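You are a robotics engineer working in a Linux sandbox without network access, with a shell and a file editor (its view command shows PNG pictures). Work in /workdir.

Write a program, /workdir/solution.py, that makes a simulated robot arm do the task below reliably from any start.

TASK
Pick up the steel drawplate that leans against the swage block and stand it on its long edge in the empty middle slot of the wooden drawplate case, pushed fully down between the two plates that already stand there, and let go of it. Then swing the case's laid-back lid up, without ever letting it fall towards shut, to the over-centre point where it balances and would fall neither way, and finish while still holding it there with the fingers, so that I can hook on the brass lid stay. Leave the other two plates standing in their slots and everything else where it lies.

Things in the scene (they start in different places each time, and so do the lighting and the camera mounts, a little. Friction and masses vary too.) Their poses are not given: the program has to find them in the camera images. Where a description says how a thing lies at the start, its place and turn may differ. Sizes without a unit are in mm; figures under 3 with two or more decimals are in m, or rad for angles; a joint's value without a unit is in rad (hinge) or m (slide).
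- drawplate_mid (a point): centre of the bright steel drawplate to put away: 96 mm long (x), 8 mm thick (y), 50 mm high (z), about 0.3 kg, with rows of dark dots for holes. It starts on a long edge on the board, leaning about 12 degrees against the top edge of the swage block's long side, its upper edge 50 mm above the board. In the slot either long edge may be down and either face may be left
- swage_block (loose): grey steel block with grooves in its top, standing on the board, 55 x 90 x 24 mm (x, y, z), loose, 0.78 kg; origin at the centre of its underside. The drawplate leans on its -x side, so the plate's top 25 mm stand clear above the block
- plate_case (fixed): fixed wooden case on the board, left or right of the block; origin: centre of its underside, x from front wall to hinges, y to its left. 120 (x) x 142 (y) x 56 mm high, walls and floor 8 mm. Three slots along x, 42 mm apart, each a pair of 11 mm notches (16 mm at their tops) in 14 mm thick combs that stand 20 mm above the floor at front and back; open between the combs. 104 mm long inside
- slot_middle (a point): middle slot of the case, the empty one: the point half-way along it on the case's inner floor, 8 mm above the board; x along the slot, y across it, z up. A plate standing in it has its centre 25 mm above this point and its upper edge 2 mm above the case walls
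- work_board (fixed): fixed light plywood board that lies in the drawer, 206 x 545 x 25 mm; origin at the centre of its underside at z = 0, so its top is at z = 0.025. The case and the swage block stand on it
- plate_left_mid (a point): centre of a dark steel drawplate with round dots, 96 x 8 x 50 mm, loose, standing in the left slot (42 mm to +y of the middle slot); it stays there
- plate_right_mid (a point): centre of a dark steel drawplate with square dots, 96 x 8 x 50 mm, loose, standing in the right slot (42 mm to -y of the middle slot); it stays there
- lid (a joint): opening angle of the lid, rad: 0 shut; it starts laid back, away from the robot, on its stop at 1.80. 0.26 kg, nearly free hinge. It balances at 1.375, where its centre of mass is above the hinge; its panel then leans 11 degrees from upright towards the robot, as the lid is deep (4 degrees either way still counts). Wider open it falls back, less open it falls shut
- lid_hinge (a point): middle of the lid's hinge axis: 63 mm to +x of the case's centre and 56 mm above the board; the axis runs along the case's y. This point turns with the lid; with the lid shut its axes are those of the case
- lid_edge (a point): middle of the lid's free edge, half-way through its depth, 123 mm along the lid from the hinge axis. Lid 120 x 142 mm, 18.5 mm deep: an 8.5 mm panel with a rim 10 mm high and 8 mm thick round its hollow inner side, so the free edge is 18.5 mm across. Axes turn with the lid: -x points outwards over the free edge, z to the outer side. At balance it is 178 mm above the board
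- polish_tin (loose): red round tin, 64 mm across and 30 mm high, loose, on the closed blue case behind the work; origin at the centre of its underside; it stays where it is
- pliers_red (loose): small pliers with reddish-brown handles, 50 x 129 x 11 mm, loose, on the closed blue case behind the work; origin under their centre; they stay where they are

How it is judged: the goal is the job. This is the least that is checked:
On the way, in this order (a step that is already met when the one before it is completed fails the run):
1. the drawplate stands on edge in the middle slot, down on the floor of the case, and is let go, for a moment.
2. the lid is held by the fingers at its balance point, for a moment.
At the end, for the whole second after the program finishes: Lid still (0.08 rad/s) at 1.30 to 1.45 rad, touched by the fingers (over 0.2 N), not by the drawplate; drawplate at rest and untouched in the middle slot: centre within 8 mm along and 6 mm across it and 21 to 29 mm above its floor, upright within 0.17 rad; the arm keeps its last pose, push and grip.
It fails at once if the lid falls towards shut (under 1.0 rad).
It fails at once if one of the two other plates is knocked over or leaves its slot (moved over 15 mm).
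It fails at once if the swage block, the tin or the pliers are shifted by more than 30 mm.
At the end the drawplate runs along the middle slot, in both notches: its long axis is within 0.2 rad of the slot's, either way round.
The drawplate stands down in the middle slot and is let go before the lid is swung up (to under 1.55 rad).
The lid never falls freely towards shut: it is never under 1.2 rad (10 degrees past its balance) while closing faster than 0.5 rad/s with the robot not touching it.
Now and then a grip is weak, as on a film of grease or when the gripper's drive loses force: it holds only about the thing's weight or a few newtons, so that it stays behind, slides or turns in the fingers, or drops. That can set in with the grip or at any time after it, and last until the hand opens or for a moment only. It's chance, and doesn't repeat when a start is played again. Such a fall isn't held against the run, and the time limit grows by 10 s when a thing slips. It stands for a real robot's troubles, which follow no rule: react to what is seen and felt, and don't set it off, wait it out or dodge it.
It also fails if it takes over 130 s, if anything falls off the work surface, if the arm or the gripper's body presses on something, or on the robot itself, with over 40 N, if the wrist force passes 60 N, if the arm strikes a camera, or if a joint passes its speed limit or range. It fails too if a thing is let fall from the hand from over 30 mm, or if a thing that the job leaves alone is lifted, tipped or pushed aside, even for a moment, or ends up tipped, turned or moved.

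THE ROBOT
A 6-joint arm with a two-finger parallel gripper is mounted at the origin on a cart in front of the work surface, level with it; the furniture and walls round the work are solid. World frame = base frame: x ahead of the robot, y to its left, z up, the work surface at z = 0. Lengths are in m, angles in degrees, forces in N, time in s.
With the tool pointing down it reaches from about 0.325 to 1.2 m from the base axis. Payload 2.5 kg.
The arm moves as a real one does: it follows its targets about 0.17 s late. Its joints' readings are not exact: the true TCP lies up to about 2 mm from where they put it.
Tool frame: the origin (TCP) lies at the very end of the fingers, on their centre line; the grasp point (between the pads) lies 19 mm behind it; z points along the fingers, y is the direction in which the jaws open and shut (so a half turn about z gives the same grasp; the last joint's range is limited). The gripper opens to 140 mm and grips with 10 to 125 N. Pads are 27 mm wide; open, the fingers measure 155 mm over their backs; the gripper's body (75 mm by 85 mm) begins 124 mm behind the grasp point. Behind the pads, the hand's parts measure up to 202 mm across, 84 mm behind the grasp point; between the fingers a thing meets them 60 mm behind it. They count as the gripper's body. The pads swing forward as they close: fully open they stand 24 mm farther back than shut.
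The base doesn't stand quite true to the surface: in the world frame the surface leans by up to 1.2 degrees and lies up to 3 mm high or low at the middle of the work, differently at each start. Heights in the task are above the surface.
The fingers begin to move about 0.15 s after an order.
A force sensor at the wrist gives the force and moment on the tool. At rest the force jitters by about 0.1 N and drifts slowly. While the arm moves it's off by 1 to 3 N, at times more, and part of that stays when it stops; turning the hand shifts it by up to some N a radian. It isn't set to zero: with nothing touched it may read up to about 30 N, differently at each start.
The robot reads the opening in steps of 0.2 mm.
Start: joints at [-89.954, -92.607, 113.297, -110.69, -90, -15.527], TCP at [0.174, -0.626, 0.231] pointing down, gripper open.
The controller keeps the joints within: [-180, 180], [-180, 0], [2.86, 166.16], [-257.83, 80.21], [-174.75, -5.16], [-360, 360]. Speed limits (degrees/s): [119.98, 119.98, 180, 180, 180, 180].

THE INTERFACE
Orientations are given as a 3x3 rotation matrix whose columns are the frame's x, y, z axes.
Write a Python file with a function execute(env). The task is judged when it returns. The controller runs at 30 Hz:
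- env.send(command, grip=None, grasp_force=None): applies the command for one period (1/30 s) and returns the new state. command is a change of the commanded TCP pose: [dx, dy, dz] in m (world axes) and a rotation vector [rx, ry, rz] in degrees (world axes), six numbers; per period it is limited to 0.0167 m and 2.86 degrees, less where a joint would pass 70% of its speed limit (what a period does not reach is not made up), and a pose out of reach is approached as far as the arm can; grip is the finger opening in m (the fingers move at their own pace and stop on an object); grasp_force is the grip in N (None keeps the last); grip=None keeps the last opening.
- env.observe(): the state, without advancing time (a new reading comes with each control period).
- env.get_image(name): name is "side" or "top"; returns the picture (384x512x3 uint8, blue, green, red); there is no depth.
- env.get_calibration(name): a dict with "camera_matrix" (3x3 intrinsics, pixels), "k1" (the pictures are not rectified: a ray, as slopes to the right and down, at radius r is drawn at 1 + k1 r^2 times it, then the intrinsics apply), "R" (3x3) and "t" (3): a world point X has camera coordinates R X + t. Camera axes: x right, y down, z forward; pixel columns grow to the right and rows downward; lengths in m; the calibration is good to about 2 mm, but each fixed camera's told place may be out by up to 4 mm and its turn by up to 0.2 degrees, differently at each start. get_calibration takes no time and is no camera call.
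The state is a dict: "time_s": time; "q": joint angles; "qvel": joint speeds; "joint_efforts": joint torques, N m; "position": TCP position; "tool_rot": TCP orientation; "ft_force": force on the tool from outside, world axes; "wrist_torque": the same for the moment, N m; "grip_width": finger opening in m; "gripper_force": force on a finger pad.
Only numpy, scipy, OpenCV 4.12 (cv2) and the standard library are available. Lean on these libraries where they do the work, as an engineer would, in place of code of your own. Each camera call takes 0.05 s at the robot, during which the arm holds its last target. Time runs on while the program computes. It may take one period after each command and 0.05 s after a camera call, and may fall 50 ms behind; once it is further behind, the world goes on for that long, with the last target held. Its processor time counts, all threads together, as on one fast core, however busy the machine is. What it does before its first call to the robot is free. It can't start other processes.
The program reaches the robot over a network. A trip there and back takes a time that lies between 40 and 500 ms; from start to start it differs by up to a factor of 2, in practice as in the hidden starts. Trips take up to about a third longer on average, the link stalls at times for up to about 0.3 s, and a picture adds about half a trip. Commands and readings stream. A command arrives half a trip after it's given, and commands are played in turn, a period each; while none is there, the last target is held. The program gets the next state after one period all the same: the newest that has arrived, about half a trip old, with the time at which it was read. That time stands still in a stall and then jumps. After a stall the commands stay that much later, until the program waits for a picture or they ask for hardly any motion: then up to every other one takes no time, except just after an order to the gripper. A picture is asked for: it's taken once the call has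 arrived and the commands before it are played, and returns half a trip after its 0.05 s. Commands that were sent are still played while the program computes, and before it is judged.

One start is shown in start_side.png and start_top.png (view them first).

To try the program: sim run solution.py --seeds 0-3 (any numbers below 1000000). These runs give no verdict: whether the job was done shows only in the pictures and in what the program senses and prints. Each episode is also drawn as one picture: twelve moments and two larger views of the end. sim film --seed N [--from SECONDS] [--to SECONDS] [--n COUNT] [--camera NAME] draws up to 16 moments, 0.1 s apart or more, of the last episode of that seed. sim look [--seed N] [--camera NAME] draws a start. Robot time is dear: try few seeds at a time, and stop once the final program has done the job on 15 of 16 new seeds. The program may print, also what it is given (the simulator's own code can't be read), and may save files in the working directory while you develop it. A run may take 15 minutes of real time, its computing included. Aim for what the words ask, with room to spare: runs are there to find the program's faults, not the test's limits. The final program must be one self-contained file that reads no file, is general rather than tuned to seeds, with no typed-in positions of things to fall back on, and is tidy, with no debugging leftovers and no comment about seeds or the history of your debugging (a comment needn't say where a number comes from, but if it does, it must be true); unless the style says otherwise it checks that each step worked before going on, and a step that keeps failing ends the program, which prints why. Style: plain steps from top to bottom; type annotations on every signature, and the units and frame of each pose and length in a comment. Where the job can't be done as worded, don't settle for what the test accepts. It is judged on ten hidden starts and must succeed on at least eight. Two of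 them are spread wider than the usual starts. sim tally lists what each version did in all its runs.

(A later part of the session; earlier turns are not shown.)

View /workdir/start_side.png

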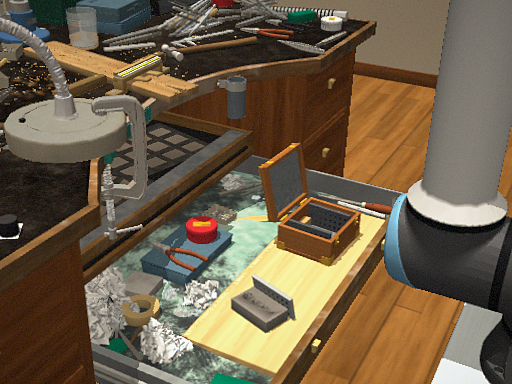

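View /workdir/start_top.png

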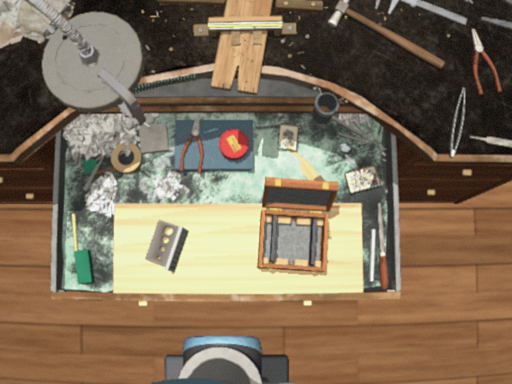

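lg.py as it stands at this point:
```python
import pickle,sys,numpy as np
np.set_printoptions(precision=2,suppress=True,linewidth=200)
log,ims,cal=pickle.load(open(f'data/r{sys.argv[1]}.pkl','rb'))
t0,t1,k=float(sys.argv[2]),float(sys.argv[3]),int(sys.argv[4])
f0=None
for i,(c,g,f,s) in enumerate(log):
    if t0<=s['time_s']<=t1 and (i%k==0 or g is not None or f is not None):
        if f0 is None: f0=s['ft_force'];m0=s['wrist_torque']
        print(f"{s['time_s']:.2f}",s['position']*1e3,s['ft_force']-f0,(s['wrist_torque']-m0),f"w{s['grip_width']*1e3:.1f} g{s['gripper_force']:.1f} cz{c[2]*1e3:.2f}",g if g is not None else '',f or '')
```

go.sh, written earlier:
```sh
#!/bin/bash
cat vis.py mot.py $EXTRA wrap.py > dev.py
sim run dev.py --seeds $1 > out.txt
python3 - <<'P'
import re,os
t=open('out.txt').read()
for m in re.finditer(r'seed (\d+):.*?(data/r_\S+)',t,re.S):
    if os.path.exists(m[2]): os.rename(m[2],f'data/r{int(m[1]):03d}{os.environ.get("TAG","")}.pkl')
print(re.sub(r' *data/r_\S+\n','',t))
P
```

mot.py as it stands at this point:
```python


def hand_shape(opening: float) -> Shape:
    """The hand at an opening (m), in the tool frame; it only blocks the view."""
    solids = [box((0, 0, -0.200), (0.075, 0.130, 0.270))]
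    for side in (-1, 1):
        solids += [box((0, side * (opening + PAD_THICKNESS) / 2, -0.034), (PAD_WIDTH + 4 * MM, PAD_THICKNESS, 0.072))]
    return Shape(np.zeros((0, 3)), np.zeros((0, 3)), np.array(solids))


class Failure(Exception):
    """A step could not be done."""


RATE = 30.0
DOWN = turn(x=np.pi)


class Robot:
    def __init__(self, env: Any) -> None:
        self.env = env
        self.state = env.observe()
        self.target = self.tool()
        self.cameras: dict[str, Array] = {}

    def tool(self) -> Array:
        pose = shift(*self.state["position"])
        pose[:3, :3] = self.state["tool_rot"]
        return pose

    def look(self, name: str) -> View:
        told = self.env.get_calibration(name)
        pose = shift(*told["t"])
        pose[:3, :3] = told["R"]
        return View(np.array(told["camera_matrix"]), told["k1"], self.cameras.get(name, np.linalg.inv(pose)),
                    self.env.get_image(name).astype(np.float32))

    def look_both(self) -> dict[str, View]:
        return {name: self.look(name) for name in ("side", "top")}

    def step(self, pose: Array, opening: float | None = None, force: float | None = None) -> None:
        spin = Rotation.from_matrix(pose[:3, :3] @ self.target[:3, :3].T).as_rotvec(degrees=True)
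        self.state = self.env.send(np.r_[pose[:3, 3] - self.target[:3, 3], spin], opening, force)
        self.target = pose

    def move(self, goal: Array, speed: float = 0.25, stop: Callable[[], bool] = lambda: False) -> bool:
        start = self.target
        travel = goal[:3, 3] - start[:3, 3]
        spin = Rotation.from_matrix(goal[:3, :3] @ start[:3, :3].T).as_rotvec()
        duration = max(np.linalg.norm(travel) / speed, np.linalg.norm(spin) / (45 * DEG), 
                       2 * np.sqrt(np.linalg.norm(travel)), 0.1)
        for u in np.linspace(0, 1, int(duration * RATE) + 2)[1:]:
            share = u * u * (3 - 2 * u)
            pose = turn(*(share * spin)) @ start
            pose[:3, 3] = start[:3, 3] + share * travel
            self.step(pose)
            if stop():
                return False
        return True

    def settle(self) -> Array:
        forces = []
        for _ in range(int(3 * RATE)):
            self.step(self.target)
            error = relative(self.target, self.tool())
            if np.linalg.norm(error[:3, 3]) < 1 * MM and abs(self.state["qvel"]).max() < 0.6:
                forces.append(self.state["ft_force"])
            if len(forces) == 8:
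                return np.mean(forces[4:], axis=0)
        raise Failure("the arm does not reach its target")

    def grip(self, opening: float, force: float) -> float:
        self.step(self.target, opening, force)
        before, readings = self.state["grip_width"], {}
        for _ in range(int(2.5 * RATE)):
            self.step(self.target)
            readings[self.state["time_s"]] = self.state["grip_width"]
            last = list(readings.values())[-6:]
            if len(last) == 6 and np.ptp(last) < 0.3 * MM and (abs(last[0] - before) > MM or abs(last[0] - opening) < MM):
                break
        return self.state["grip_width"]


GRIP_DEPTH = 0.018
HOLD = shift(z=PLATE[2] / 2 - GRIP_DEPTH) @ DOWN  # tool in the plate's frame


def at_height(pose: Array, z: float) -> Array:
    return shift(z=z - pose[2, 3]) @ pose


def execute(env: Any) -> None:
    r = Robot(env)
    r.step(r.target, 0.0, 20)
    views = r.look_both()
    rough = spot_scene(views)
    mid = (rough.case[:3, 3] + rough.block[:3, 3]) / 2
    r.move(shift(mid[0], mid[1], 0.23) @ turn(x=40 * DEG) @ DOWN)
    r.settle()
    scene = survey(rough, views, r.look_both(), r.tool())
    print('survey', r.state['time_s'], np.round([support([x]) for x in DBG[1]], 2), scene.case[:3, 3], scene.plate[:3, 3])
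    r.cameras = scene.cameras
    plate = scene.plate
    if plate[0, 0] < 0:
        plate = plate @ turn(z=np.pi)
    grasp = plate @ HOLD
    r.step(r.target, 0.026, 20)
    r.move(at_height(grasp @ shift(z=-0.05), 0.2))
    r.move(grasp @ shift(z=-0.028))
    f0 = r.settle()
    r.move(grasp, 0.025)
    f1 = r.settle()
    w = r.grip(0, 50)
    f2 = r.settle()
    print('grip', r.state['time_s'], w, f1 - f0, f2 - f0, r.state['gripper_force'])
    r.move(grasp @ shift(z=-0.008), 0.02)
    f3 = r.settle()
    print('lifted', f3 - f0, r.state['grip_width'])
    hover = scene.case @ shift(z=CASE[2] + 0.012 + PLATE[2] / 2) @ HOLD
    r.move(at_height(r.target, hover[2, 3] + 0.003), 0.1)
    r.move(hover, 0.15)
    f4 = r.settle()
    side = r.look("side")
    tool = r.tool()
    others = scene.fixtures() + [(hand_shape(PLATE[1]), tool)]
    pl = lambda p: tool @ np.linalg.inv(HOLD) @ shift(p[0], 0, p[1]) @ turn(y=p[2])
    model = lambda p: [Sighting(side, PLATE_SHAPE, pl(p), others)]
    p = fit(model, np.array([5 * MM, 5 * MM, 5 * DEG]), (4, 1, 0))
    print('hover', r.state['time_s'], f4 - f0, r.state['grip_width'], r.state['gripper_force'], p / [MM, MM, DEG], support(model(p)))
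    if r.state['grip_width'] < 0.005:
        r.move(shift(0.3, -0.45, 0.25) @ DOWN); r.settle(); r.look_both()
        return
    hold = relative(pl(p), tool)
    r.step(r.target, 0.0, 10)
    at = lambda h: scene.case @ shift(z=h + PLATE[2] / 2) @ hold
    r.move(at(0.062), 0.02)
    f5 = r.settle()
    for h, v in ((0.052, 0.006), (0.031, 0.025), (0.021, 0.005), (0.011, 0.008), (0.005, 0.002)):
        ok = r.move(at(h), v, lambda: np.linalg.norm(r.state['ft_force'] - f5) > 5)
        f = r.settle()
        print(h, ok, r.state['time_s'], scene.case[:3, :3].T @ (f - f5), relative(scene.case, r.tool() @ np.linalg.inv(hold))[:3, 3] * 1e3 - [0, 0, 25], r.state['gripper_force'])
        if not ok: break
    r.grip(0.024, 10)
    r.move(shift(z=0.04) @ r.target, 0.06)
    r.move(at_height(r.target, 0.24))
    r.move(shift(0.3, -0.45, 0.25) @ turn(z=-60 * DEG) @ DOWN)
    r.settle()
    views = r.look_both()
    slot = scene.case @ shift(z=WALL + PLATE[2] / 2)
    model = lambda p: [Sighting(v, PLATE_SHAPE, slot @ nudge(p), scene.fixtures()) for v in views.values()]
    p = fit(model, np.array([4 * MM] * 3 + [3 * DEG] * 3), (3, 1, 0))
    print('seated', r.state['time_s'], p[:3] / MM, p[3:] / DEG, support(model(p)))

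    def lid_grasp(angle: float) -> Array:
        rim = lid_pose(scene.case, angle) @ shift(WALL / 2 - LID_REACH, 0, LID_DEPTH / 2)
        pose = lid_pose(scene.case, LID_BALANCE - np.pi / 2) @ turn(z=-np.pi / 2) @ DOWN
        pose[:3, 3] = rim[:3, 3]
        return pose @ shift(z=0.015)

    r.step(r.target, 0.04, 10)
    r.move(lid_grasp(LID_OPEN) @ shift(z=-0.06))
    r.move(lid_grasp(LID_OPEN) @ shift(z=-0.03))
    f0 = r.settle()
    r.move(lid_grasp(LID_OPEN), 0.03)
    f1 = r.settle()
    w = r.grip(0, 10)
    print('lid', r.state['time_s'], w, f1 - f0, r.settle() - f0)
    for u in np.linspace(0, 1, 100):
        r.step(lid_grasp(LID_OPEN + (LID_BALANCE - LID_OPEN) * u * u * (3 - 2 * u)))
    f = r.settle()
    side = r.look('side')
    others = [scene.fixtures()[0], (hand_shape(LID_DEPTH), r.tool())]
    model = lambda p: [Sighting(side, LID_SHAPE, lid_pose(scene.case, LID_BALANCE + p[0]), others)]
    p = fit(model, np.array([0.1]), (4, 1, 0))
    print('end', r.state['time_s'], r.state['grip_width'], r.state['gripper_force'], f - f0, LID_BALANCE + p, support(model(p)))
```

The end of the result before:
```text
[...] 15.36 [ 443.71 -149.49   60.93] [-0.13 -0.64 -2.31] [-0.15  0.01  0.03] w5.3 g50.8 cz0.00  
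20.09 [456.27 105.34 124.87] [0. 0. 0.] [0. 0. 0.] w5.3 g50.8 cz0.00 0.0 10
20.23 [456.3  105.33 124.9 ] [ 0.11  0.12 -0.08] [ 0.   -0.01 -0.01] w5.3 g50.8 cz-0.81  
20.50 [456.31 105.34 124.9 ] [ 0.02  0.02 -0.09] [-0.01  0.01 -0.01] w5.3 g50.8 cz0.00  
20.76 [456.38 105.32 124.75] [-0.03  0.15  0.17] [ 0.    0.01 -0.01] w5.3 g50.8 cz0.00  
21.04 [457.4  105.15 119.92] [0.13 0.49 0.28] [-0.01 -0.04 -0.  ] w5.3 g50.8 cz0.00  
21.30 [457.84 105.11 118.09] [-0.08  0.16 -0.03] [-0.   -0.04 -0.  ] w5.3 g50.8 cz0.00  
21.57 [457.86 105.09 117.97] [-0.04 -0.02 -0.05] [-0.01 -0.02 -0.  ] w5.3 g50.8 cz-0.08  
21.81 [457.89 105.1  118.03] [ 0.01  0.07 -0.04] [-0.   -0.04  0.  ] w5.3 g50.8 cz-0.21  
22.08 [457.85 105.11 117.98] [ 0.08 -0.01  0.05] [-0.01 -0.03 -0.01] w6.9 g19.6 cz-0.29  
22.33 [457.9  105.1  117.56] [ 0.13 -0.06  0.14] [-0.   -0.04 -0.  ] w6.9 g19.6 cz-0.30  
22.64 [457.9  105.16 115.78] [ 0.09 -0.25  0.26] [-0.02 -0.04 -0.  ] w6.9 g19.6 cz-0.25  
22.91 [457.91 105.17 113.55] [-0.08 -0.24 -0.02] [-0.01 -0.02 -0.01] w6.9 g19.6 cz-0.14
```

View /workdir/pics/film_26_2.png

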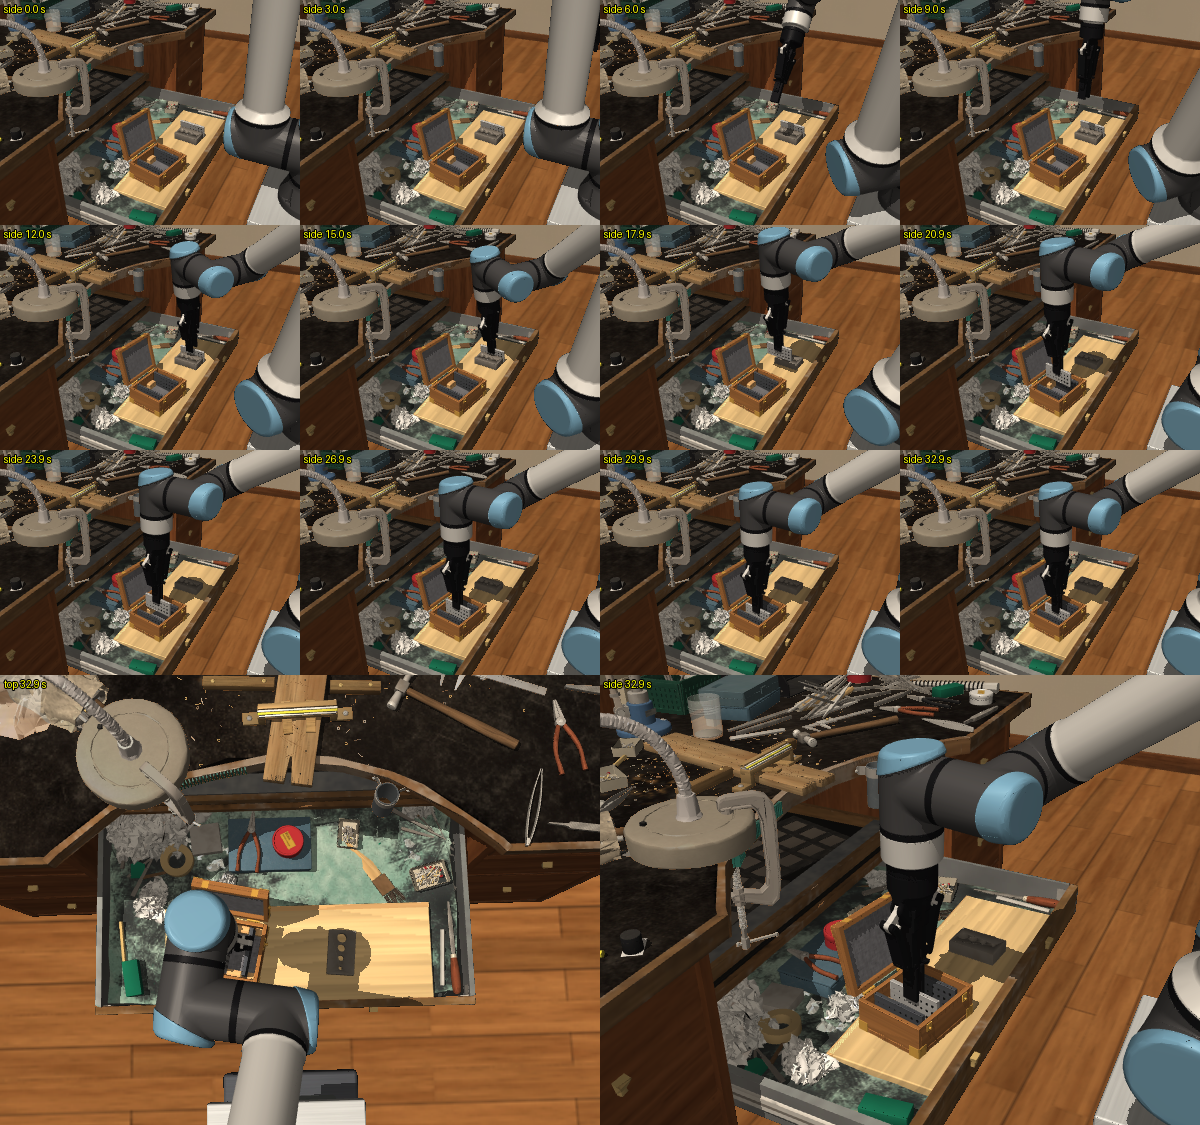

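```bash
cd /workdir; python3 lg.py 002 21.7 22.3 1; python3 - <<'E'
import pickle,numpy as np
for n in('001','002'):
    log,_,_=pickle.load(open(f'data/r{n}.pkl','rb'))
    F=np.array([s['ft_force'] for *_,s in log]);F-=F[0];t=np.array([s['time_s'] for *_,s in log])
    m=np.linalg.norm(F,axis=1); print([(round(float(a),1),round(float(b),1)) for a,b in zip(t,m) if b>6 and a<29.5],m.max())
    p=None
    for c,g,f,s in log:
        k=np.array([s['grip_width']*1e3,s['gripper_force']])
        if p is None or abs(k-p).max()>3 or g is not None: print(round(s['time_s'],2),k.round(1),g,f,end=' | ');p=k
    print()
E
python3 lg.py 001 34 36 2; python3 lg.py 001 4.5 11 8
```

```text
21.74 [457.87 105.1  117.99] [0. 0. 0.] [0. 0. 0.] w5.3 g50.8 cz-0.17  
21.77 [457.89 105.09 118.  ] [-0.06  0.04  0.11] [-0.    0.01  0.  ] w5.3 g50.8 cz-0.18  
21.77 [457.89 105.09 118.  ] [-0.06  0.04  0.11] [-0.    0.01  0.  ] w5.3 g50.8 cz-0.20  
21.81 [457.89 105.1  118.03] [-0.05  0.11  0.04] [-0.01 -0.01  0.01] w5.3 g50.8 cz-0.21  
21.87 [457.88 105.1  118.01] [-0.02  0.02  0.09] [-0.01 -0.    0.01] w5.3 g50.8 cz-0.22  
21.90 [457.88 105.09 118.01] [-0.04  0.01  0.05] [-0.   -0.01  0.01] w5.3 g50.8 cz-0.24  
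21.93 [457.88 105.13 118.  ] [-0.1  -0.05  0.29] [-0.01  0.01  0.01] w6.4 g31.1 cz-0.25  
21.98 [457.87 105.1  117.98] [ 0.   -0.09  0.63] [-0.01  0.01 -0.  ] w6.9 g22.2 cz-0.26  
22.01 [457.91 105.08 118.03] [ 0.06 -0.07  0.74] [-0.02  0.01  0.01] w6.9 g20.2 cz-0.27  
22.02 [457.91 105.1  118.02] [ 0.58 -0.25 -0.67] [-0.04 -0.19  0.01] w6.9 g19.5 cz-0.27  
22.06 [457.9  105.08 118.01] [ 0.12 -0.03 -0.01] [-0.01 -0.04  0.01] w6.9 g19.6 cz-0.28  
22.08 [457.85 105.11 117.98] [0.02 0.03 0.13] [-0.02 -0.    0.  ] w6.9 g19.6 cz-0.29  
22.12 [457.86 105.09 117.97] [ 0.02 -0.05  0.15] [-0.01 -0.01  0.02] w6.9 g19.6 cz-0.29  
22.16 [457.91 105.09 117.98] [-0.18 -0.11  0.1 ] [-0.02  0.    0.01] w6.9 g19.6 cz-0.29  
22.19 [457.86 105.1  117.89] [-0.13  0.01  0.15] [-0.01 -0.01  0.01] w6.9 g19.6 cz-0.30  
22.23 [457.9  105.11 117.85] [-0.02 -0.09  0.11] [-0.01 -0.01  0.01] w6.9 g19.6 cz-0.30  
22.26 [457.92 105.1  117.8 ] [-0.05 -0.14  0.15] [-0.01 -0.01  0.01] w6.9 g19.6 cz-0.30  
22.29 [457.89 105.11 117.68] [-0.02  0.06  0.17] [-0.02 -0.    0.  ] w6.9 g19.6 cz-0.30  
[(17.6, 6.8), (17.6, 45.2), (17.6, 58.2), (17.7, 72.9), (17.7, 18.7)] 72.85420747029829
0.0 [139.9   0. ] 0.0 20 | 2.0 [0. 0.] None None | 7.56 [0. 0.] 0.026 20 | 8.25 [8. 0.] None None | 8.28 [16.  0.] None None | 8.32 [24.  0.] None None | 12.72 [26.1  0. ] 0 50 | 13.42 [18.1  0. ] None None | 13.45 [9.8 0. ] None None | 13.48 [ 5.3 51.2] None None | 17.62 [ 5.3 81.2] None None | 17.64 [  5.3 101.6] None None | 17.68 [  5.5 130.4] None None | 17.72 [ 5.3 50. ] None None | 19.48 [ 5.  50.6] 0.0 10 | 32.55 [ 5.  53.7] None None | 
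[] 46.77760283791248
0.0 [139.9   0. ] 0.0 20 | 2.08 [0. 0.] None None | 7.73 [0. 0.] 0.026 20 | 8.4 [6. 0.] None None | 8.43 [14.  0.] None None | 8.47 [22.4  0. ] None None | 8.5 [25.6  0. ] None None | 12.96 [26.1  0. ] 0 50 | 13.65 [20.2  0. ] None None | 13.7 [7.8 1.9] None None | 13.73 [ 5.3 51.3] None None | 20.09 [ 5.3 50.8] 0.0 10 | 21.93 [ 6.4 31.1] None None | 21.98 [ 6.9 22.2] None None | 
34.01 [ 435.1  -167.79   67.48] [0. 0. 0.] [0. 0. 0.] w5.0 g53.9 cz0.00  
34.08 [ 435.09 -167.79   67.48] [-0.04 -0.08  0.14] [-0.01 -0.   -0.  ] w5.0 g53.9 cz0.00  
34.12 [ 435.09 -167.77   67.46] [-0.01 -0.02  0.02] [ 0.   -0.01 -0.01] w5.0 g53.9 cz0.00  
34.22 [ 435.1  -167.77   67.46] [-0.04 -0.04  0.  ] [ 0.01 -0.   -0.  ] w5.0 g53.9 cz0.00  
34.27 [ 435.09 -167.77   67.46] [-0.03  0.07  0.14] [-0.01 -0.   -0.01] w5.0 g53.9 cz0.00  
34.34 [ 435.07 -167.78   67.44] [-0.09  0.04  0.04] [ 0.01 -0.02  0.  ] w5.0 g53.9 cz0.00  
34.42 [ 435.09 -167.77   67.45] [-0.04  0.05  0.04] [-0.   -0.01 -0.01] w5.0 g53.9 cz0.00  
34.48 [ 435.09 -167.79   67.45] [ 0.02 -0.02  0.05] [ 0.01 -0.   -0.01] w5.0 g53.9 cz0.00  
34.54 [ 435.11 -167.79   67.47] [0.02 0.08 0.08] [ 0.01  0.01 -0.01] w5.0 g53.9 cz0.00  
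34.58 [ 435.08 -167.8    67.46] [0.01 0.03 0.12] [ 0.01  0.   -0.  ] w5.0 g53.9 cz0.00  
34.68 [ 435.09 -167.76   67.44] [0.02 0.04 0.02] [-0.   -0.01  0.  ] w5.0 g53.9 cz0.00  
34.74 [ 435.08 -167.77   67.43] [-0.    0.13  0.05] [ 0.01 -0.   -0.  ] w5.0 g53.9 cz0.00  
34.80 [ 435.1  -167.78   67.46] [ 0.05 -0.04  0.05] [ 0. -0.  0.] w5.0 g53.9 cz0.00  
34.88 [ 435.11 -167.77   67.46] [-0.07  0.06  0.17] [ 0.   -0.01 -0.  ] w5.0 g53.9 cz0.00  
34.95 [ 435.11 -167.77   67.47] [ 0.01 -0.09  0.07] [ 0.01 -0.01 -0.  ] w5.0 g53.9 cz0.00  
4.68 [ 401.67 -127.9   230.07] [0. 0. 0.] [0. 0. 0.] w0.0 g0.0 cz0.00  
4.92 [425.12 -75.3  230.02] [-1.11  1.73 -0.23] [-0.12 -0.09 -0.02] w0.0 g0.0 cz0.00  
5.17 [439.06 -43.79 230.01] [-0.84  1.4   0.81] [-0.16 -0.16 -0.03] w0.0 g0.0 cz0.00  
5.47 [442.76 -35.31 230.  ] [-1.12  1.16  0.64] [-0.23 -0.14  0.01] w0.0 g0.0 cz0.00  
7.56 [442.89 -35.05 230.  ] [-1.12  1.09  0.68] [-0.24 -0.13  0.01] w0.0 g0.0 cz0.00 0.026 20
7.83 [442.9  -35.06 230.01] [-1.1   1.21  0.73] [-0.24 -0.13  0.01] w0.0 g0.0 cz-0.91  
8.11 [442.88 -35.04 230.01] [-1.13  1.1   0.64] [-0.24 -0.13  0.01] w0.0 g0.0 cz-1.31  
8.38 [443.78 -31.24 228.69] [-1.45 -0.01  1.05] [-0.3  -0.11  0.02] w25.9 g0.0 cz-1.13  
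8.65 [447.84 -11.15 221.68] [-1.71  0.79  0.78] [ 0.08 -0.12  0.01] w26.1 g0.0 cz-0.36  
8.92 [454.35  21.36 211.08] [-2.52  2.32  0.37] [ 0.89 -0.15  0.  ] w26.1 g0.0 cz-6.31  
9.18 [461.02  50.12 202.99] [-0.55  3.54  0.54] [ 1.64 -0.17 -0.  ] w26.1 g0.0 cz-7.50  
9.45 [464.95  63.29 197.38] [-1.37  3.28  1.47] [ 1.82 -0.15  0.01] w26.1 g0.0 cz0.00  
9.72 [465.68  62.46 154.46] [-0.53  1.49  0.39] [ 1.78 -0.13 -0.  ] w26.1 g0.0 cz0.00  
9.98 [464.93  60.62 100.94] [-0.77  2.63 -1.33] [ 1.81 -0.15 -0.  ] w26.1 g0.0 cz0.00  
10.25 [464.67  60.13  86.28] [-0.9   2.12  0.42] [ 1.78 -0.14 -0.  ] w26.1 g0.0 cz0.00  
10.52 [464.77  60.06  85.63] [-0.94  2.08  0.51] [ 1.78 -0.14  0.01] w26.1 g0.0 cz0.00  
10.79 [464.78  60.07  85.62] [-0.94  2.14  0.55] [ 1.78 -0.14 -0.  ] w26.1 g0.0 cz-0.66
```

```bash
cd /workdir; python3 - <<'E'
t=open('mot.py').read()
t=t.replace('''        for _ in range(int(3 * RATE)):
            self.step(self.target)
            error = relative(self.target, self.tool())
            if np.linalg.norm(error[:3, 3]) < 1 * MM and''','''        for tick in range(int(4 * RATE)):
            self.step(self.target)
            error = relative(self.target, self.tool())
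            if np.linalg.norm(error[:3, 3]) < (0.6 * MM if tick < RATE else 6 * MM) and''')
t=t.replace("w = r.grip(0, 50)","w = r.grip(0, 10)").replace("    r.step(r.target, 0.0, 10)\n","")
t=t.replace("    r.move(hover, 0.15)\n","""    side_y = np.sign(relative(scene.case, r.target)[1, 3])
    r.move(scene.case @ shift(-0.008, side_y * 0.1) @ relative(scene.case, hover), 0.15)
    r.move(hover, 0.15)
""")
t=t.replace("(0.011, 0.008), (0.005, 0.002)","(0.014, 0.008), (0.003, 0.0025)")
open('mot.py','w').write(t)
E
cat > ev.py <<'E'
import pickle,numpy as np,sys
for n in sys.argv[1:]:
    log,_,_=pickle.load(open(f'data/r{n}.pkl','rb'))
    p=None;print(n,end=': ')
    for c,g,f,s in log:
        k=np.array([s['grip_width']*1e3,s['gripper_force']])
        if (p is None or abs(k-p)[1]>2 or (k[1]>0 and abs(k-p)[0]>.5)): print(round(s['time_s'],2),k.round(1),end=' | ');p=k
    print()
E
./go.sh 0-3; python3 ev.py 000 001 002 003
```

```text
seed 0: ran (48.23 s, 0.83 s of it while the program computed)
  peaks (forces smoothed over 0.04 s; joint_speed as a share of its limit): {'wrist_N': 33.95, 'joint_speed': 0.42}
  printed:
    survey 5.6083 [0.72 0.62 0.62 0.51 0.75 0.67 0.76 0.66 0.62 0.83] [0.45 0.05 0.03] [ 0.47 -0.26  0.05]
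    grip 13.8917 0.007328 [-0.05  0.14  0.08] [ 0.17 -0.99  0.07] 13.654859215021133
    lifted [ 0.31 -0.98 -0.74] 0.007328
    hover 19.3333 [ 0.4   1.05 -3.11] 0.007099 9.535813860129565 [-3.28 -8.43  0.46] 0.6094557876063095
    0.052 True 23.8083 [-0.01 -0.09  0.06] [-0.29  0.   51.79] 9.536759667098522
    0.031 True 25.975 [-11.16   5.42  34.53] [ 1.33  0.31 32.53] 14.657135107554495
    0.021 False 27.2667 [-11.37   5.42  34.87] [ 1.33  0.3  32.52] 14.684819946996868
    seated 32.925 [ 4.95  1.34 -0.  ] [3.31 0.03 0.18] 0.7624201506204812
    lid 41.1917 0.018549 [ 0.06  0.14 -0.15] [1.15 0.04 0.38]
    end 45.8333 0.017633 9.803581684827805 [ 1.42 -0.27  1.83] [1.38] 0.5440024794591171
seed 1: ran (25.28 s, 0.83 s of it while the program computed)
  peaks (forces smoothed over 0.04 s; joint_speed as a share of its limit): {'wrist_N': 4.24, 'joint_speed': 0.54}
  printed:
    survey 5.725 [0.67 0.6  0.61 0.54 0.62 0.67 0.68 0.69 0.71 0.83] [ 0.43 -0.17  0.03] [0.46 0.05 0.05]
    grip 13.925 0.007328 [-0.    0.06  0.27] [-0.22 -1.14  0.89] 14.361593127250671
    lifted [ 0.04 -0.91 -0.97] 0.007099
    hover 18.7417 [-0.15  0.05  0.03] 0.0 0.0 [-5.3  -7.84  1.5 ] 0.3622654802440798
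seed 2: ran (55.73 s, 0.81 s of it while the program computed)
  peaks (forces smoothed over 0.04 s; joint_speed as a share of its limit): {'wrist_N': 45.02, 'joint_speed': 0.41}
  printed:
    survey 5.85 [0.71 0.67 0.66 0.54 0.69 0.71 0.7  0.73 0.82 0.78] [0.46 0.11 0.03] [ 0.44 -0.15  0.05]
    grip 14.15 0.007328 [-0.06 -0.09  0.08] [-0.55 -0.58  0.79] 14.39537689089775
    lifted [-0.04 -1.07 -2.35] 0.007328
    hover 19.3917 [-0.08 -0.11 -2.36] 0.007328 14.079893678426743 [-1.36  0.99 -0.67] 0.7058886673809761
    0.052 True 23.9917 [-0.03 -0.09  0.2 ] [-0.22 -0.03 51.89] 14.084819108247757
    0.031 True 25.825 [-0.06 -0.07  0.21] [-0.21 -0.04 30.87] 14.08481553196907
    0.021 True 28.525 [0.03 0.04 0.09] [-0.23 -0.04 20.88] 14.0842866897583
    0.014 True 30.2417 [-0.08  0.01  0.09] [-0.24 -0.04 13.87] 14.084634482860565
    0.003 False 34.1917 [-12.7   -0.94  45.68] [2.1  0.11 8.84] 18.586324453353882
    seated 40.1417 [-4.23 -0.01  0.07] [-0.   -0.15  0.01] 0.6419082514538772
    lid 48.8167 0.01832 [-0.15  0.02  0.03] [ 0.43 -0.04  0.33]
    end 53.35 0.017633 9.688984751701355 [1.16 0.38 2.34] [1.38] 0.6068201142568316
seed 3: ran (49.39 s, 0.88 s of it while the program computed)
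  peaks (forces smoothed over 0.04 s; joint_speed as a share of its limit): {'wrist_N': 36.96, 'joint_speed': 0.51}
  printed:
    survey 5.3417 [0.75 0.65 0.6  0.58 0.72 0.69 0.66 0.73 0.66 0.69] [ 0.46 -0.13  0.02] [0.44 0.02 0.04]
    grip 12.9917 0.007328 [-0.06  0.08 -0.2 ] [-0.16  0.1   0.88] 14.651594907045364
    lifted [ 0.04  0.11 -2.88] 0.007328
    hover 17.0667 [-0.12  0.11 -2.69] 0.007328 14.286868125200272 [-2.    2.12  0.57] 0.5161209102324099
    0.052 True 21.3417 [-0.11 -0.06 -0.05] [-0.23  0.17 51.83] 14.287986159324646
    0.031 True 23.05 [ 0.07 -0.04  0.  ] [-0.22  0.18 30.81] 14.288655817508698
    0.021 True 25.5917 [-0.04 -0.07 -0.01] [-0.22  0.16 20.9 ] 14.288366585969925
    0.014 True 27.2083 [-0.02 -0.08 -0.03] [-0.23  0.16 13.84] 14.288181513547897
    0.003 False 30.9583 [-7.9   5.44 38.13] [ 1.41 -1.13  9.2 ] 18.335800766944885
    seated 35.7167 [ 2.65 -2.48 -0.55] [-0.92  0.3  -0.33] 0.7173676582218586
    lid 42.85 0.018549 [ 0.11 -0.01  0.02] [-3.28  0.54  2.73]
    end 47.225 0.017633 9.824797958135605 [1.54 0.01 2.08] [1.38] 0.5165532726275653
seed 0 drawn, picture: /workdir/pics/film_30_0.png
seed 1 drawn, picture: /workdir/pics/film_30_1.png
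seed 2 drawn, picture: /workdir/pics/film_30_2.png
seed 3 drawn, picture: /workdir/pics/film_30_3.png
4 run

000: 0.0 [139.9   0. ] | 13.46 [ 7.3 13.7] | 14.96 [ 7.3 11.6] | 18.59 [ 7.3 14.3] | 18.63 [ 7.3 20.4] | 18.66 [ 7.3 23.4] | 18.71 [ 7.3 26.9] | 18.77 [ 7.3 13.4] | 18.8 [7.3 9.8] | 25.42 [ 7.1 11.9] | 25.61 [ 7.1 14.1] | 27.98 [15.1  0. ] | 28.02 [23.1  2.2] | 28.03 [23.8  0. ] | 41.04 [18.5 11.9] | 43.71 [18.5  9.8] | 44.48 [17.9  9.7] | 
001: 0.0 [139.9   0. ] | 13.5 [ 7.3 14.4] | 14.97 [ 7.1 12.3] | 17.98 [ 7.1 15.6] | 18.11 [ 7.1 11.7] | 18.18 [ 7.1 14. ] | 18.22 [4.1 1.7] | 
002: 0.0 [139.9   0. ] | 13.72 [ 7.3 14.4] | 33.28 [ 7.3 16.6] | 33.92 [ 7.3 18.6] | 34.88 [9.6 0. ] | 48.62 [19.7  0.1] | 48.66 [18.3 12.3] | 51.39 [18.3 10.1] | 52.38 [17.6  9.8] | 
003: 0.0 [139.9   0. ] | 12.56 [ 7.3 14.7] | 29.99 [ 7.3 16.7] | 31.52 [8.  3.8] | 31.56 [15.1  0. ] | 42.64 [19.7  0.2] | 42.67 [18.5 12.5] | 45.17 [18.3 10.3] | 46.26 [17.6  9.7] |
```

```bash
cd /workdir; python3 lg.py 000 13.8 19.2 4; echo; python3 lg.py 001 14 18.6 3; sim film --seed 1 --from 15 --to 19 --n 12;  sim film --seed 0 --from 15 --to 20 --n 12
```

View /workdir/pics/film_30_1.png

```text
13.83 [ 467.87 -255.75   56.11] [0. 0. 0.] [0. 0. 0.] w7.3 g13.7 cz0.00  
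13.95 [ 467.84 -255.72   56.06] [0.   0.08 0.06] [ 0.01 -0.   -0.  ] w7.3 g13.7 cz0.37  
14.08 [ 467.84 -255.74   56.08] [0.05 0.01 0.08] [-0.01 -0.01  0.01] w7.3 g13.7 cz0.89  
14.22 [ 467.84 -255.74   56.05] [ 0.11  0.08 -0.  ] [-0.   -0.   -0.01] w7.3 g13.7 cz0.71  
14.37 [ 467.84 -255.74   56.08] [0.   0.05 0.08] [ 0. -0.  0.] w7.3 g13.7 cz0.00  
14.50 [ 467.84 -255.72   56.09] [ 0.27 -0.11 -0.47] [-0.06 -0.06  0.01] w7.3 g13.6 cz0.00  
14.63 [ 467.75 -255.52   56.89] [ 0.31 -0.59 -1.28] [-0.08 -0.04  0.  ] w7.3 g13.3 cz0.00  
14.76 [ 467.6  -255.14   59.11] [ 0.14 -0.2  -0.96] [-0.01 -0.01 -0.  ] w7.3 g12.6 cz0.00  
14.88 [ 467.5  -254.72   61.8 ] [-0.09 -0.25 -1.14] [ 0.11  0.02 -0.02] w7.3 g11.9 cz0.00  
15.03 [ 467.43 -254.41   63.42] [-0.01  0.11 -0.96] [ 0.14  0.03 -0.01] w7.3 g11.4 cz0.00  
15.15 [ 467.4  -254.38   63.78] [-0.05  0.09 -0.9 ] [ 0.07 -0.01  0.  ] w7.3 g11.3 cz0.00  
15.28 [ 467.39 -254.35   63.88] [ 0.21  0.02 -0.84] [0.07 0.   0.  ] w7.3 g11.3 cz0.00  
15.42 [ 467.36 -254.35   63.86] [ 0.02 -0.09 -0.86] [ 0.05 -0.01  0.01] w7.3 g11.3 cz2.00  
15.57 [ 467.36 -254.33   63.85] [ 0.22 -0.05 -0.93] [ 0.06 -0.02 -0.  ] w7.3 g11.3 cz4.08  
15.70 [ 467.38 -254.35   63.88] [ 0.13 -0.07 -0.86] [ 0.06 -0.02 -0.  ] w7.3 g11.3 cz4.78  
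15.81 [ 467.36 -254.37   63.88] [ 0.17 -0.18 -0.87] [ 0.06 -0.02  0.01] w7.3 g11.3 cz4.08  
15.94 [ 467.36 -254.35   63.93] [ 0.18  0.05 -0.96] [ 0.06 -0.01 -0.  ] w7.3 g11.3 cz2.00  
16.10 [ 467.19 -254.17   67.21] [ 0.17  1.11 -1.88] [ 0.51  0.13 -0.03] w7.3 g10.5 cz-0.02  
16.23 [ 467.01 -253.95   77.87] [-0.09  0.82 -4.68] [ 0.64  0.17 -0.05] w7.3 g10.5 cz-0.07  
16.37 [ 467.19 -254.12   94.45] [-0.05 -0.13 -3.56] [ 0.63  0.15 -0.05] w7.3 g10.6 cz-0.10  
16.49 [ 467.32 -254.23  110.82] [-0.19  1.34 -2.79] [ 0.6   0.15 -0.05] w7.3 g10.6 cz-0.13  
16.62 [ 467.42 -254.34  123.44] [-0.3   0.78 -2.78] [ 0.59  0.15 -0.05] w7.3 g10.6 cz-0.14  
16.77 [ 466.96 -252.66  129.24] [-0.42  0.95 -2.91] [ 0.58  0.15 -0.05] w7.3 g10.6 cz-0.15  
16.90 [ 465.49 -246.78  130.07] [ 0.89  0.37 -3.26] [ 0.44  0.1  -0.05] w7.3 g10.6 cz-0.14  
17.03 [ 462.35 -233.36  130.01] [-0.43  0.12 -2.08] [ 0.43  0.1  -0.04] w7.3 g10.6 cz-0.12  
17.14 [ 458.65 -217.22  129.71] [ 0.49  1.7  -2.6 ] [ 0.43  0.08 -0.05] w7.3 g10.6 cz-0.10  
17.27 [ 453.38 -194.44  129.27] [-0.15  0.72 -2.27] [ 0.37  0.07 -0.05] w7.3 g10.6 cz-0.06  
17.42 [ 446.22 -163.51  128.66] [-0.56  1.67 -4.78] [ 0.33  0.04 -0.04] w7.3 g10.6 cz-0.01  
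17.56 [ 439.13 -133.25  128.07] [-0.38  3.32 -5.15] [ 0.26  0.03 -0.05] w7.3 g10.6 cz0.05  
17.70 [ 432.33 -104.56  127.48] [-1.47  1.96 -3.24] [ 0.22  0.02 -0.05] w7.3 g10.6 cz0.07  
17.81 [427.74 -85.26 127.12] [ 0.06  1.84 -2.91] [ 0.17  0.02 -0.04] w7.3 g10.6 cz0.08  
17.97 [422.53 -63.71 126.66] [-0.06  3.85 -2.38] [ 0.15  0.03 -0.04] w7.3 g10.6 cz0.06  
18.10 [420.14 -53.85 126.44] [-0.62  2.08 -3.2 ] [ 0.02  0.07 -0.04] w7.3 g10.6 cz0.02  
18.23 [420.95 -46.77 126.43] [-0.69  0.08 -3.35] [-0.24  0.1  -0.04] w7.3 g10.6 cz0.00  
18.34 [425.11 -33.59 126.6 ] [-0.32  1.19 -2.29] [-0.22  0.07 -0.04] w7.3 g10.6 cz0.00  
18.50 [434.44  -6.4  127.04] [-0.4   1.34 -3.44] [-0.15  0.07 -0.04] w7.3 g10.6 cz0.00  
18.63 [442.55  17.84 127.31] [-1.71 -1.02 -2.94] [-1.75  0.68  0.02] w7.3 g20.4 cz0.00  
18.77 [448.55  35.83 127.62] [ 0.71  3.38 -2.8 ] [ 0.32 -0.12 -0.04] w7.3 g13.4 cz0.00  
18.90 [450.51  42.83 127.48] [ 0.72  3.03 -3.17] [ 0.22 -0.08 -0.04] w7.1 g9.4 cz0.00  
19.02 [451.02  44.38 127.52] [ 0.25  1.93 -3.25] [-0.06 -0.01 -0.03] w7.1 g9.6 cz0.00  
19.13 [451.12  44.68 127.51] [ 0.36  1.99 -3.12] [-0.03 -0.   -0.04] w7.1 g9.5 cz0.00  

14.01 [464.25  54.73  58.2 ] [0. 0. 0.] [0. 0. 0.] w7.3 g14.4 cz0.37  
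14.11 [464.24  54.73  58.17] [-0.04 -0.05  0.09] [-0.01  0.    0.01] w7.3 g14.4 cz0.82  
14.21 [464.23  54.72  58.17] [-0.06 -0.01  0.05] [-0.01  0.   -0.  ] w7.3 g14.4 cz0.88  
14.32 [464.27  54.72  58.2 ] [-0.1  -0.07  0.03] [-0.01  0.01 -0.01] w7.3 g14.4 cz0.56  
14.41 [464.24  54.74  58.18] [-0.06  0.   -0.07] [-0.02 -0.    0.01] w7.3 g14.4 cz0.00  
14.52 [464.28  54.73  58.2 ] [-0.01 -0.02 -0.07] [-0.01 -0.01  0.  ] w7.3 g14.4 cz0.00  
14.60 [464.22  54.8   58.33] [ 0.48 -0.21 -1.79] [ 0.   -0.15  0.04] w7.3 g14.2 cz0.00  
14.72 [464.15  55.05  59.59] [ 0.04 -0.18 -1.72] [ 0.1  -0.05  0.01] w7.3 g13.8 cz0.00  
14.82 [464.2   55.41  61.41] [ 0.16 -0.13 -1.92] [ 0.15 -0.05  0.02] w7.3 g13.2 cz0.00  
14.91 [464.2   55.77  63.18] [ 0.17  0.09 -1.49] [ 0.2  -0.05 -0.  ] w7.3 g12.7 cz0.00  
15.00 [464.29  56.07  64.74] [ 0.33  0.06 -1.26] [ 0.26 -0.05 -0.01] w7.1 g12.2 cz0.00  
15.12 [464.33  56.23  65.65] [ 0.    0.28 -1.69] [ 0.28 -0.06 -0.01] w7.1 g11.9 cz0.00  
15.22 [464.33  56.27  65.86] [ 0.17  0.3  -1.82] [ 0.28 -0.1   0.01] w7.1 g11.9 cz0.00  
15.30 [464.28  56.29  65.89] [ 0.15  0.29 -1.83] [ 0.27 -0.11  0.01] w7.1 g11.9 cz0.00  
15.41 [464.29  56.27  65.93] [ 0.34  0.2  -1.81] [ 0.28 -0.11  0.01] w7.1 g11.9 cz1.32  
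15.50 [464.31  56.31  65.95] [ 0.34  0.19 -1.85] [ 0.28 -0.11  0.01] w7.1 g11.9 cz3.32  
15.62 [464.3   56.3   65.94] [ 0.34  0.24 -1.79] [ 0.29 -0.11  0.01] w7.1 g11.9 cz4.47  
15.72 [464.3   56.3   65.94] [ 0.4   0.26 -1.85] [ 0.29 -0.1   0.01] w7.1 g11.9 cz4.75  
15.80 [464.29  56.28  65.95] [ 0.37  0.25 -1.85] [ 0.27 -0.11  0.01] w7.1 g11.9 cz4.18  
15.90 [464.29  56.31  65.92] [ 0.35  0.25 -1.75] [ 0.28 -0.11  0.  ] w7.1 g11.9 cz2.75  
16.02 [464.18  56.33  66.35] [ 0.2   0.52 -2.31] [ 0.42 -0.08 -0.01] w7.1 g11.8 cz0.46  
16.12 [464.05  56.37  69.87] [-0.27  0.86 -3.06] [ 0.68 -0.06 -0.04] w7.1 g10.7 cz-0.04  
16.21 [463.89  56.39  77.06] [-0.47  1.42 -5.09] [ 0.77 -0.07 -0.05] w7.1 g10.4 cz-0.08  
16.30 [464.04  56.41  87.48] [ 0.16  1.98 -4.07] [ 0.73 -0.07 -0.04] w7.1 g10.4 cz-0.11  
16.42 [464.25  56.37 102.78] [-0.26  1.26 -3.94] [ 0.73 -0.06 -0.04] w7.1 g10.4 cz-0.13  
16.48 [464.35  56.38 111.21] [-0.55  0.97 -3.69] [ 0.71 -0.04 -0.04] w7.1 g10.4 cz-0.13  
16.62 [464.47  56.33 123.71] [ 0.68  1.15 -2.83] [ 0.71 -0.06 -0.04] w7.1 g10.4 cz-0.13  
16.71 [463.94  55.41 127.38] [ 0.42  2.22 -3.45] [ 0.87 -0.12 -0.03] w7.1 g10.4 cz-0.11  
16.81 [461.53  50.52 128.65] [ 0.47  2.91 -3.82] [ 0.92 -0.14 -0.04] w7.1 g10.4 cz-0.08  
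16.92 [456.57  40.15 128.85] [ 1.39  2.   -3.26] [ 0.81 -0.1  -0.04] w7.1 g10.4 cz-0.04  
17.02 [450.37  26.89 128.72] [ 0.93  2.29 -3.47] [ 0.74 -0.12 -0.04] w7.1 g10.4 cz-0.00  
17.09 [444.61  14.43 128.53] [ 0.27  2.03 -4.02] [ 0.61 -0.08 -0.04] w7.1 g10.4 cz-0.02  
17.20 [435.25  -5.56 128.1 ] [-0.17  1.92 -4.86] [ 0.41 -0.05 -0.04] w7.1 g10.4 cz-0.03  
17.32 [425.05 -27.37 127.64] [ 0.31  0.07 -4.92] [ 0.22 -0.01 -0.05] w7.1 g10.4 cz-0.03  
17.40 [418.35 -41.56 127.32] [-0.26 -0.41 -4.78] [ 0.08 -0.01 -0.05] w7.1 g10.4 cz-0.03  
17.51 [411.3 -56.6 127.1] [-0.14 -0.04 -4.3 ] [-0.07  0.03 -0.03] w7.1 g10.4 cz-0.02  
17.62 [406.87 -65.9  126.89] [-0.92  0.61 -4.  ] [-0.07  0.05 -0.03] w7.1 g10.4 cz-0.01  
17.71 [405.89 -70.99 126.72] [-0.06  2.67 -4.1 ] [ 0.18  0.05 -0.04] w7.1 g10.4 cz0.00  
17.82 [407.97 -80.74 126.71] [-0.35  2.54 -4.56] [ 0.25  0.03 -0.04] w7.1 g10.4 cz0.00  
17.89 [411.11 -91.15 126.69] [ 0.53  3.01 -3.04] [ 0.2  -0.01 -0.04] w7.1 g10.4 cz0.00  
18.02 [ 417.93 -113.02  126.52] [-1.08  4.87 -3.05] [ 1.29  0.33 -0.02] w7.3 g17.4 cz0.00  
18.11 [ 423.57 -130.62  126.68] [ 0.93  1.18 -3.81] [-0.12 -0.09 -0.04] w7.1 g11.7 cz0.00  
18.22 [ 429.09 -148.6   126.5 ] [ 0.91  0.35 -0.6 ] [-0.37 -0.16 -0.02] w4.1 g1.7 cz0.00  
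18.30 [ 432.22 -158.49  126.68] [ 0.72  0.61 -0.78] [-0.13 -0.12 -0.03] w0.0 g0.0 cz0.00  
18.42 [ 433.93 -164.38  126.57] [ 0.23  0.61 -0.76] [-0.02 -0.08 -0.05] w0.0 g0.0 cz0.00  
18.52 [ 434.36 -165.87  126.56] [-0.05  1.22 -0.64] [ 0.02 -0.06 -0.05] w0.0 g0.0 cz0.00  
18.60 [ 434.48 -166.27  126.53] [-0.12  1.29 -0.81] [ 0.04 -0.06 -0.04] w0.0 g0.0 cz0.00  
picture: /workdir/pics/part_0_1.png
picture: /workdir/pics/part_1_0.png
```

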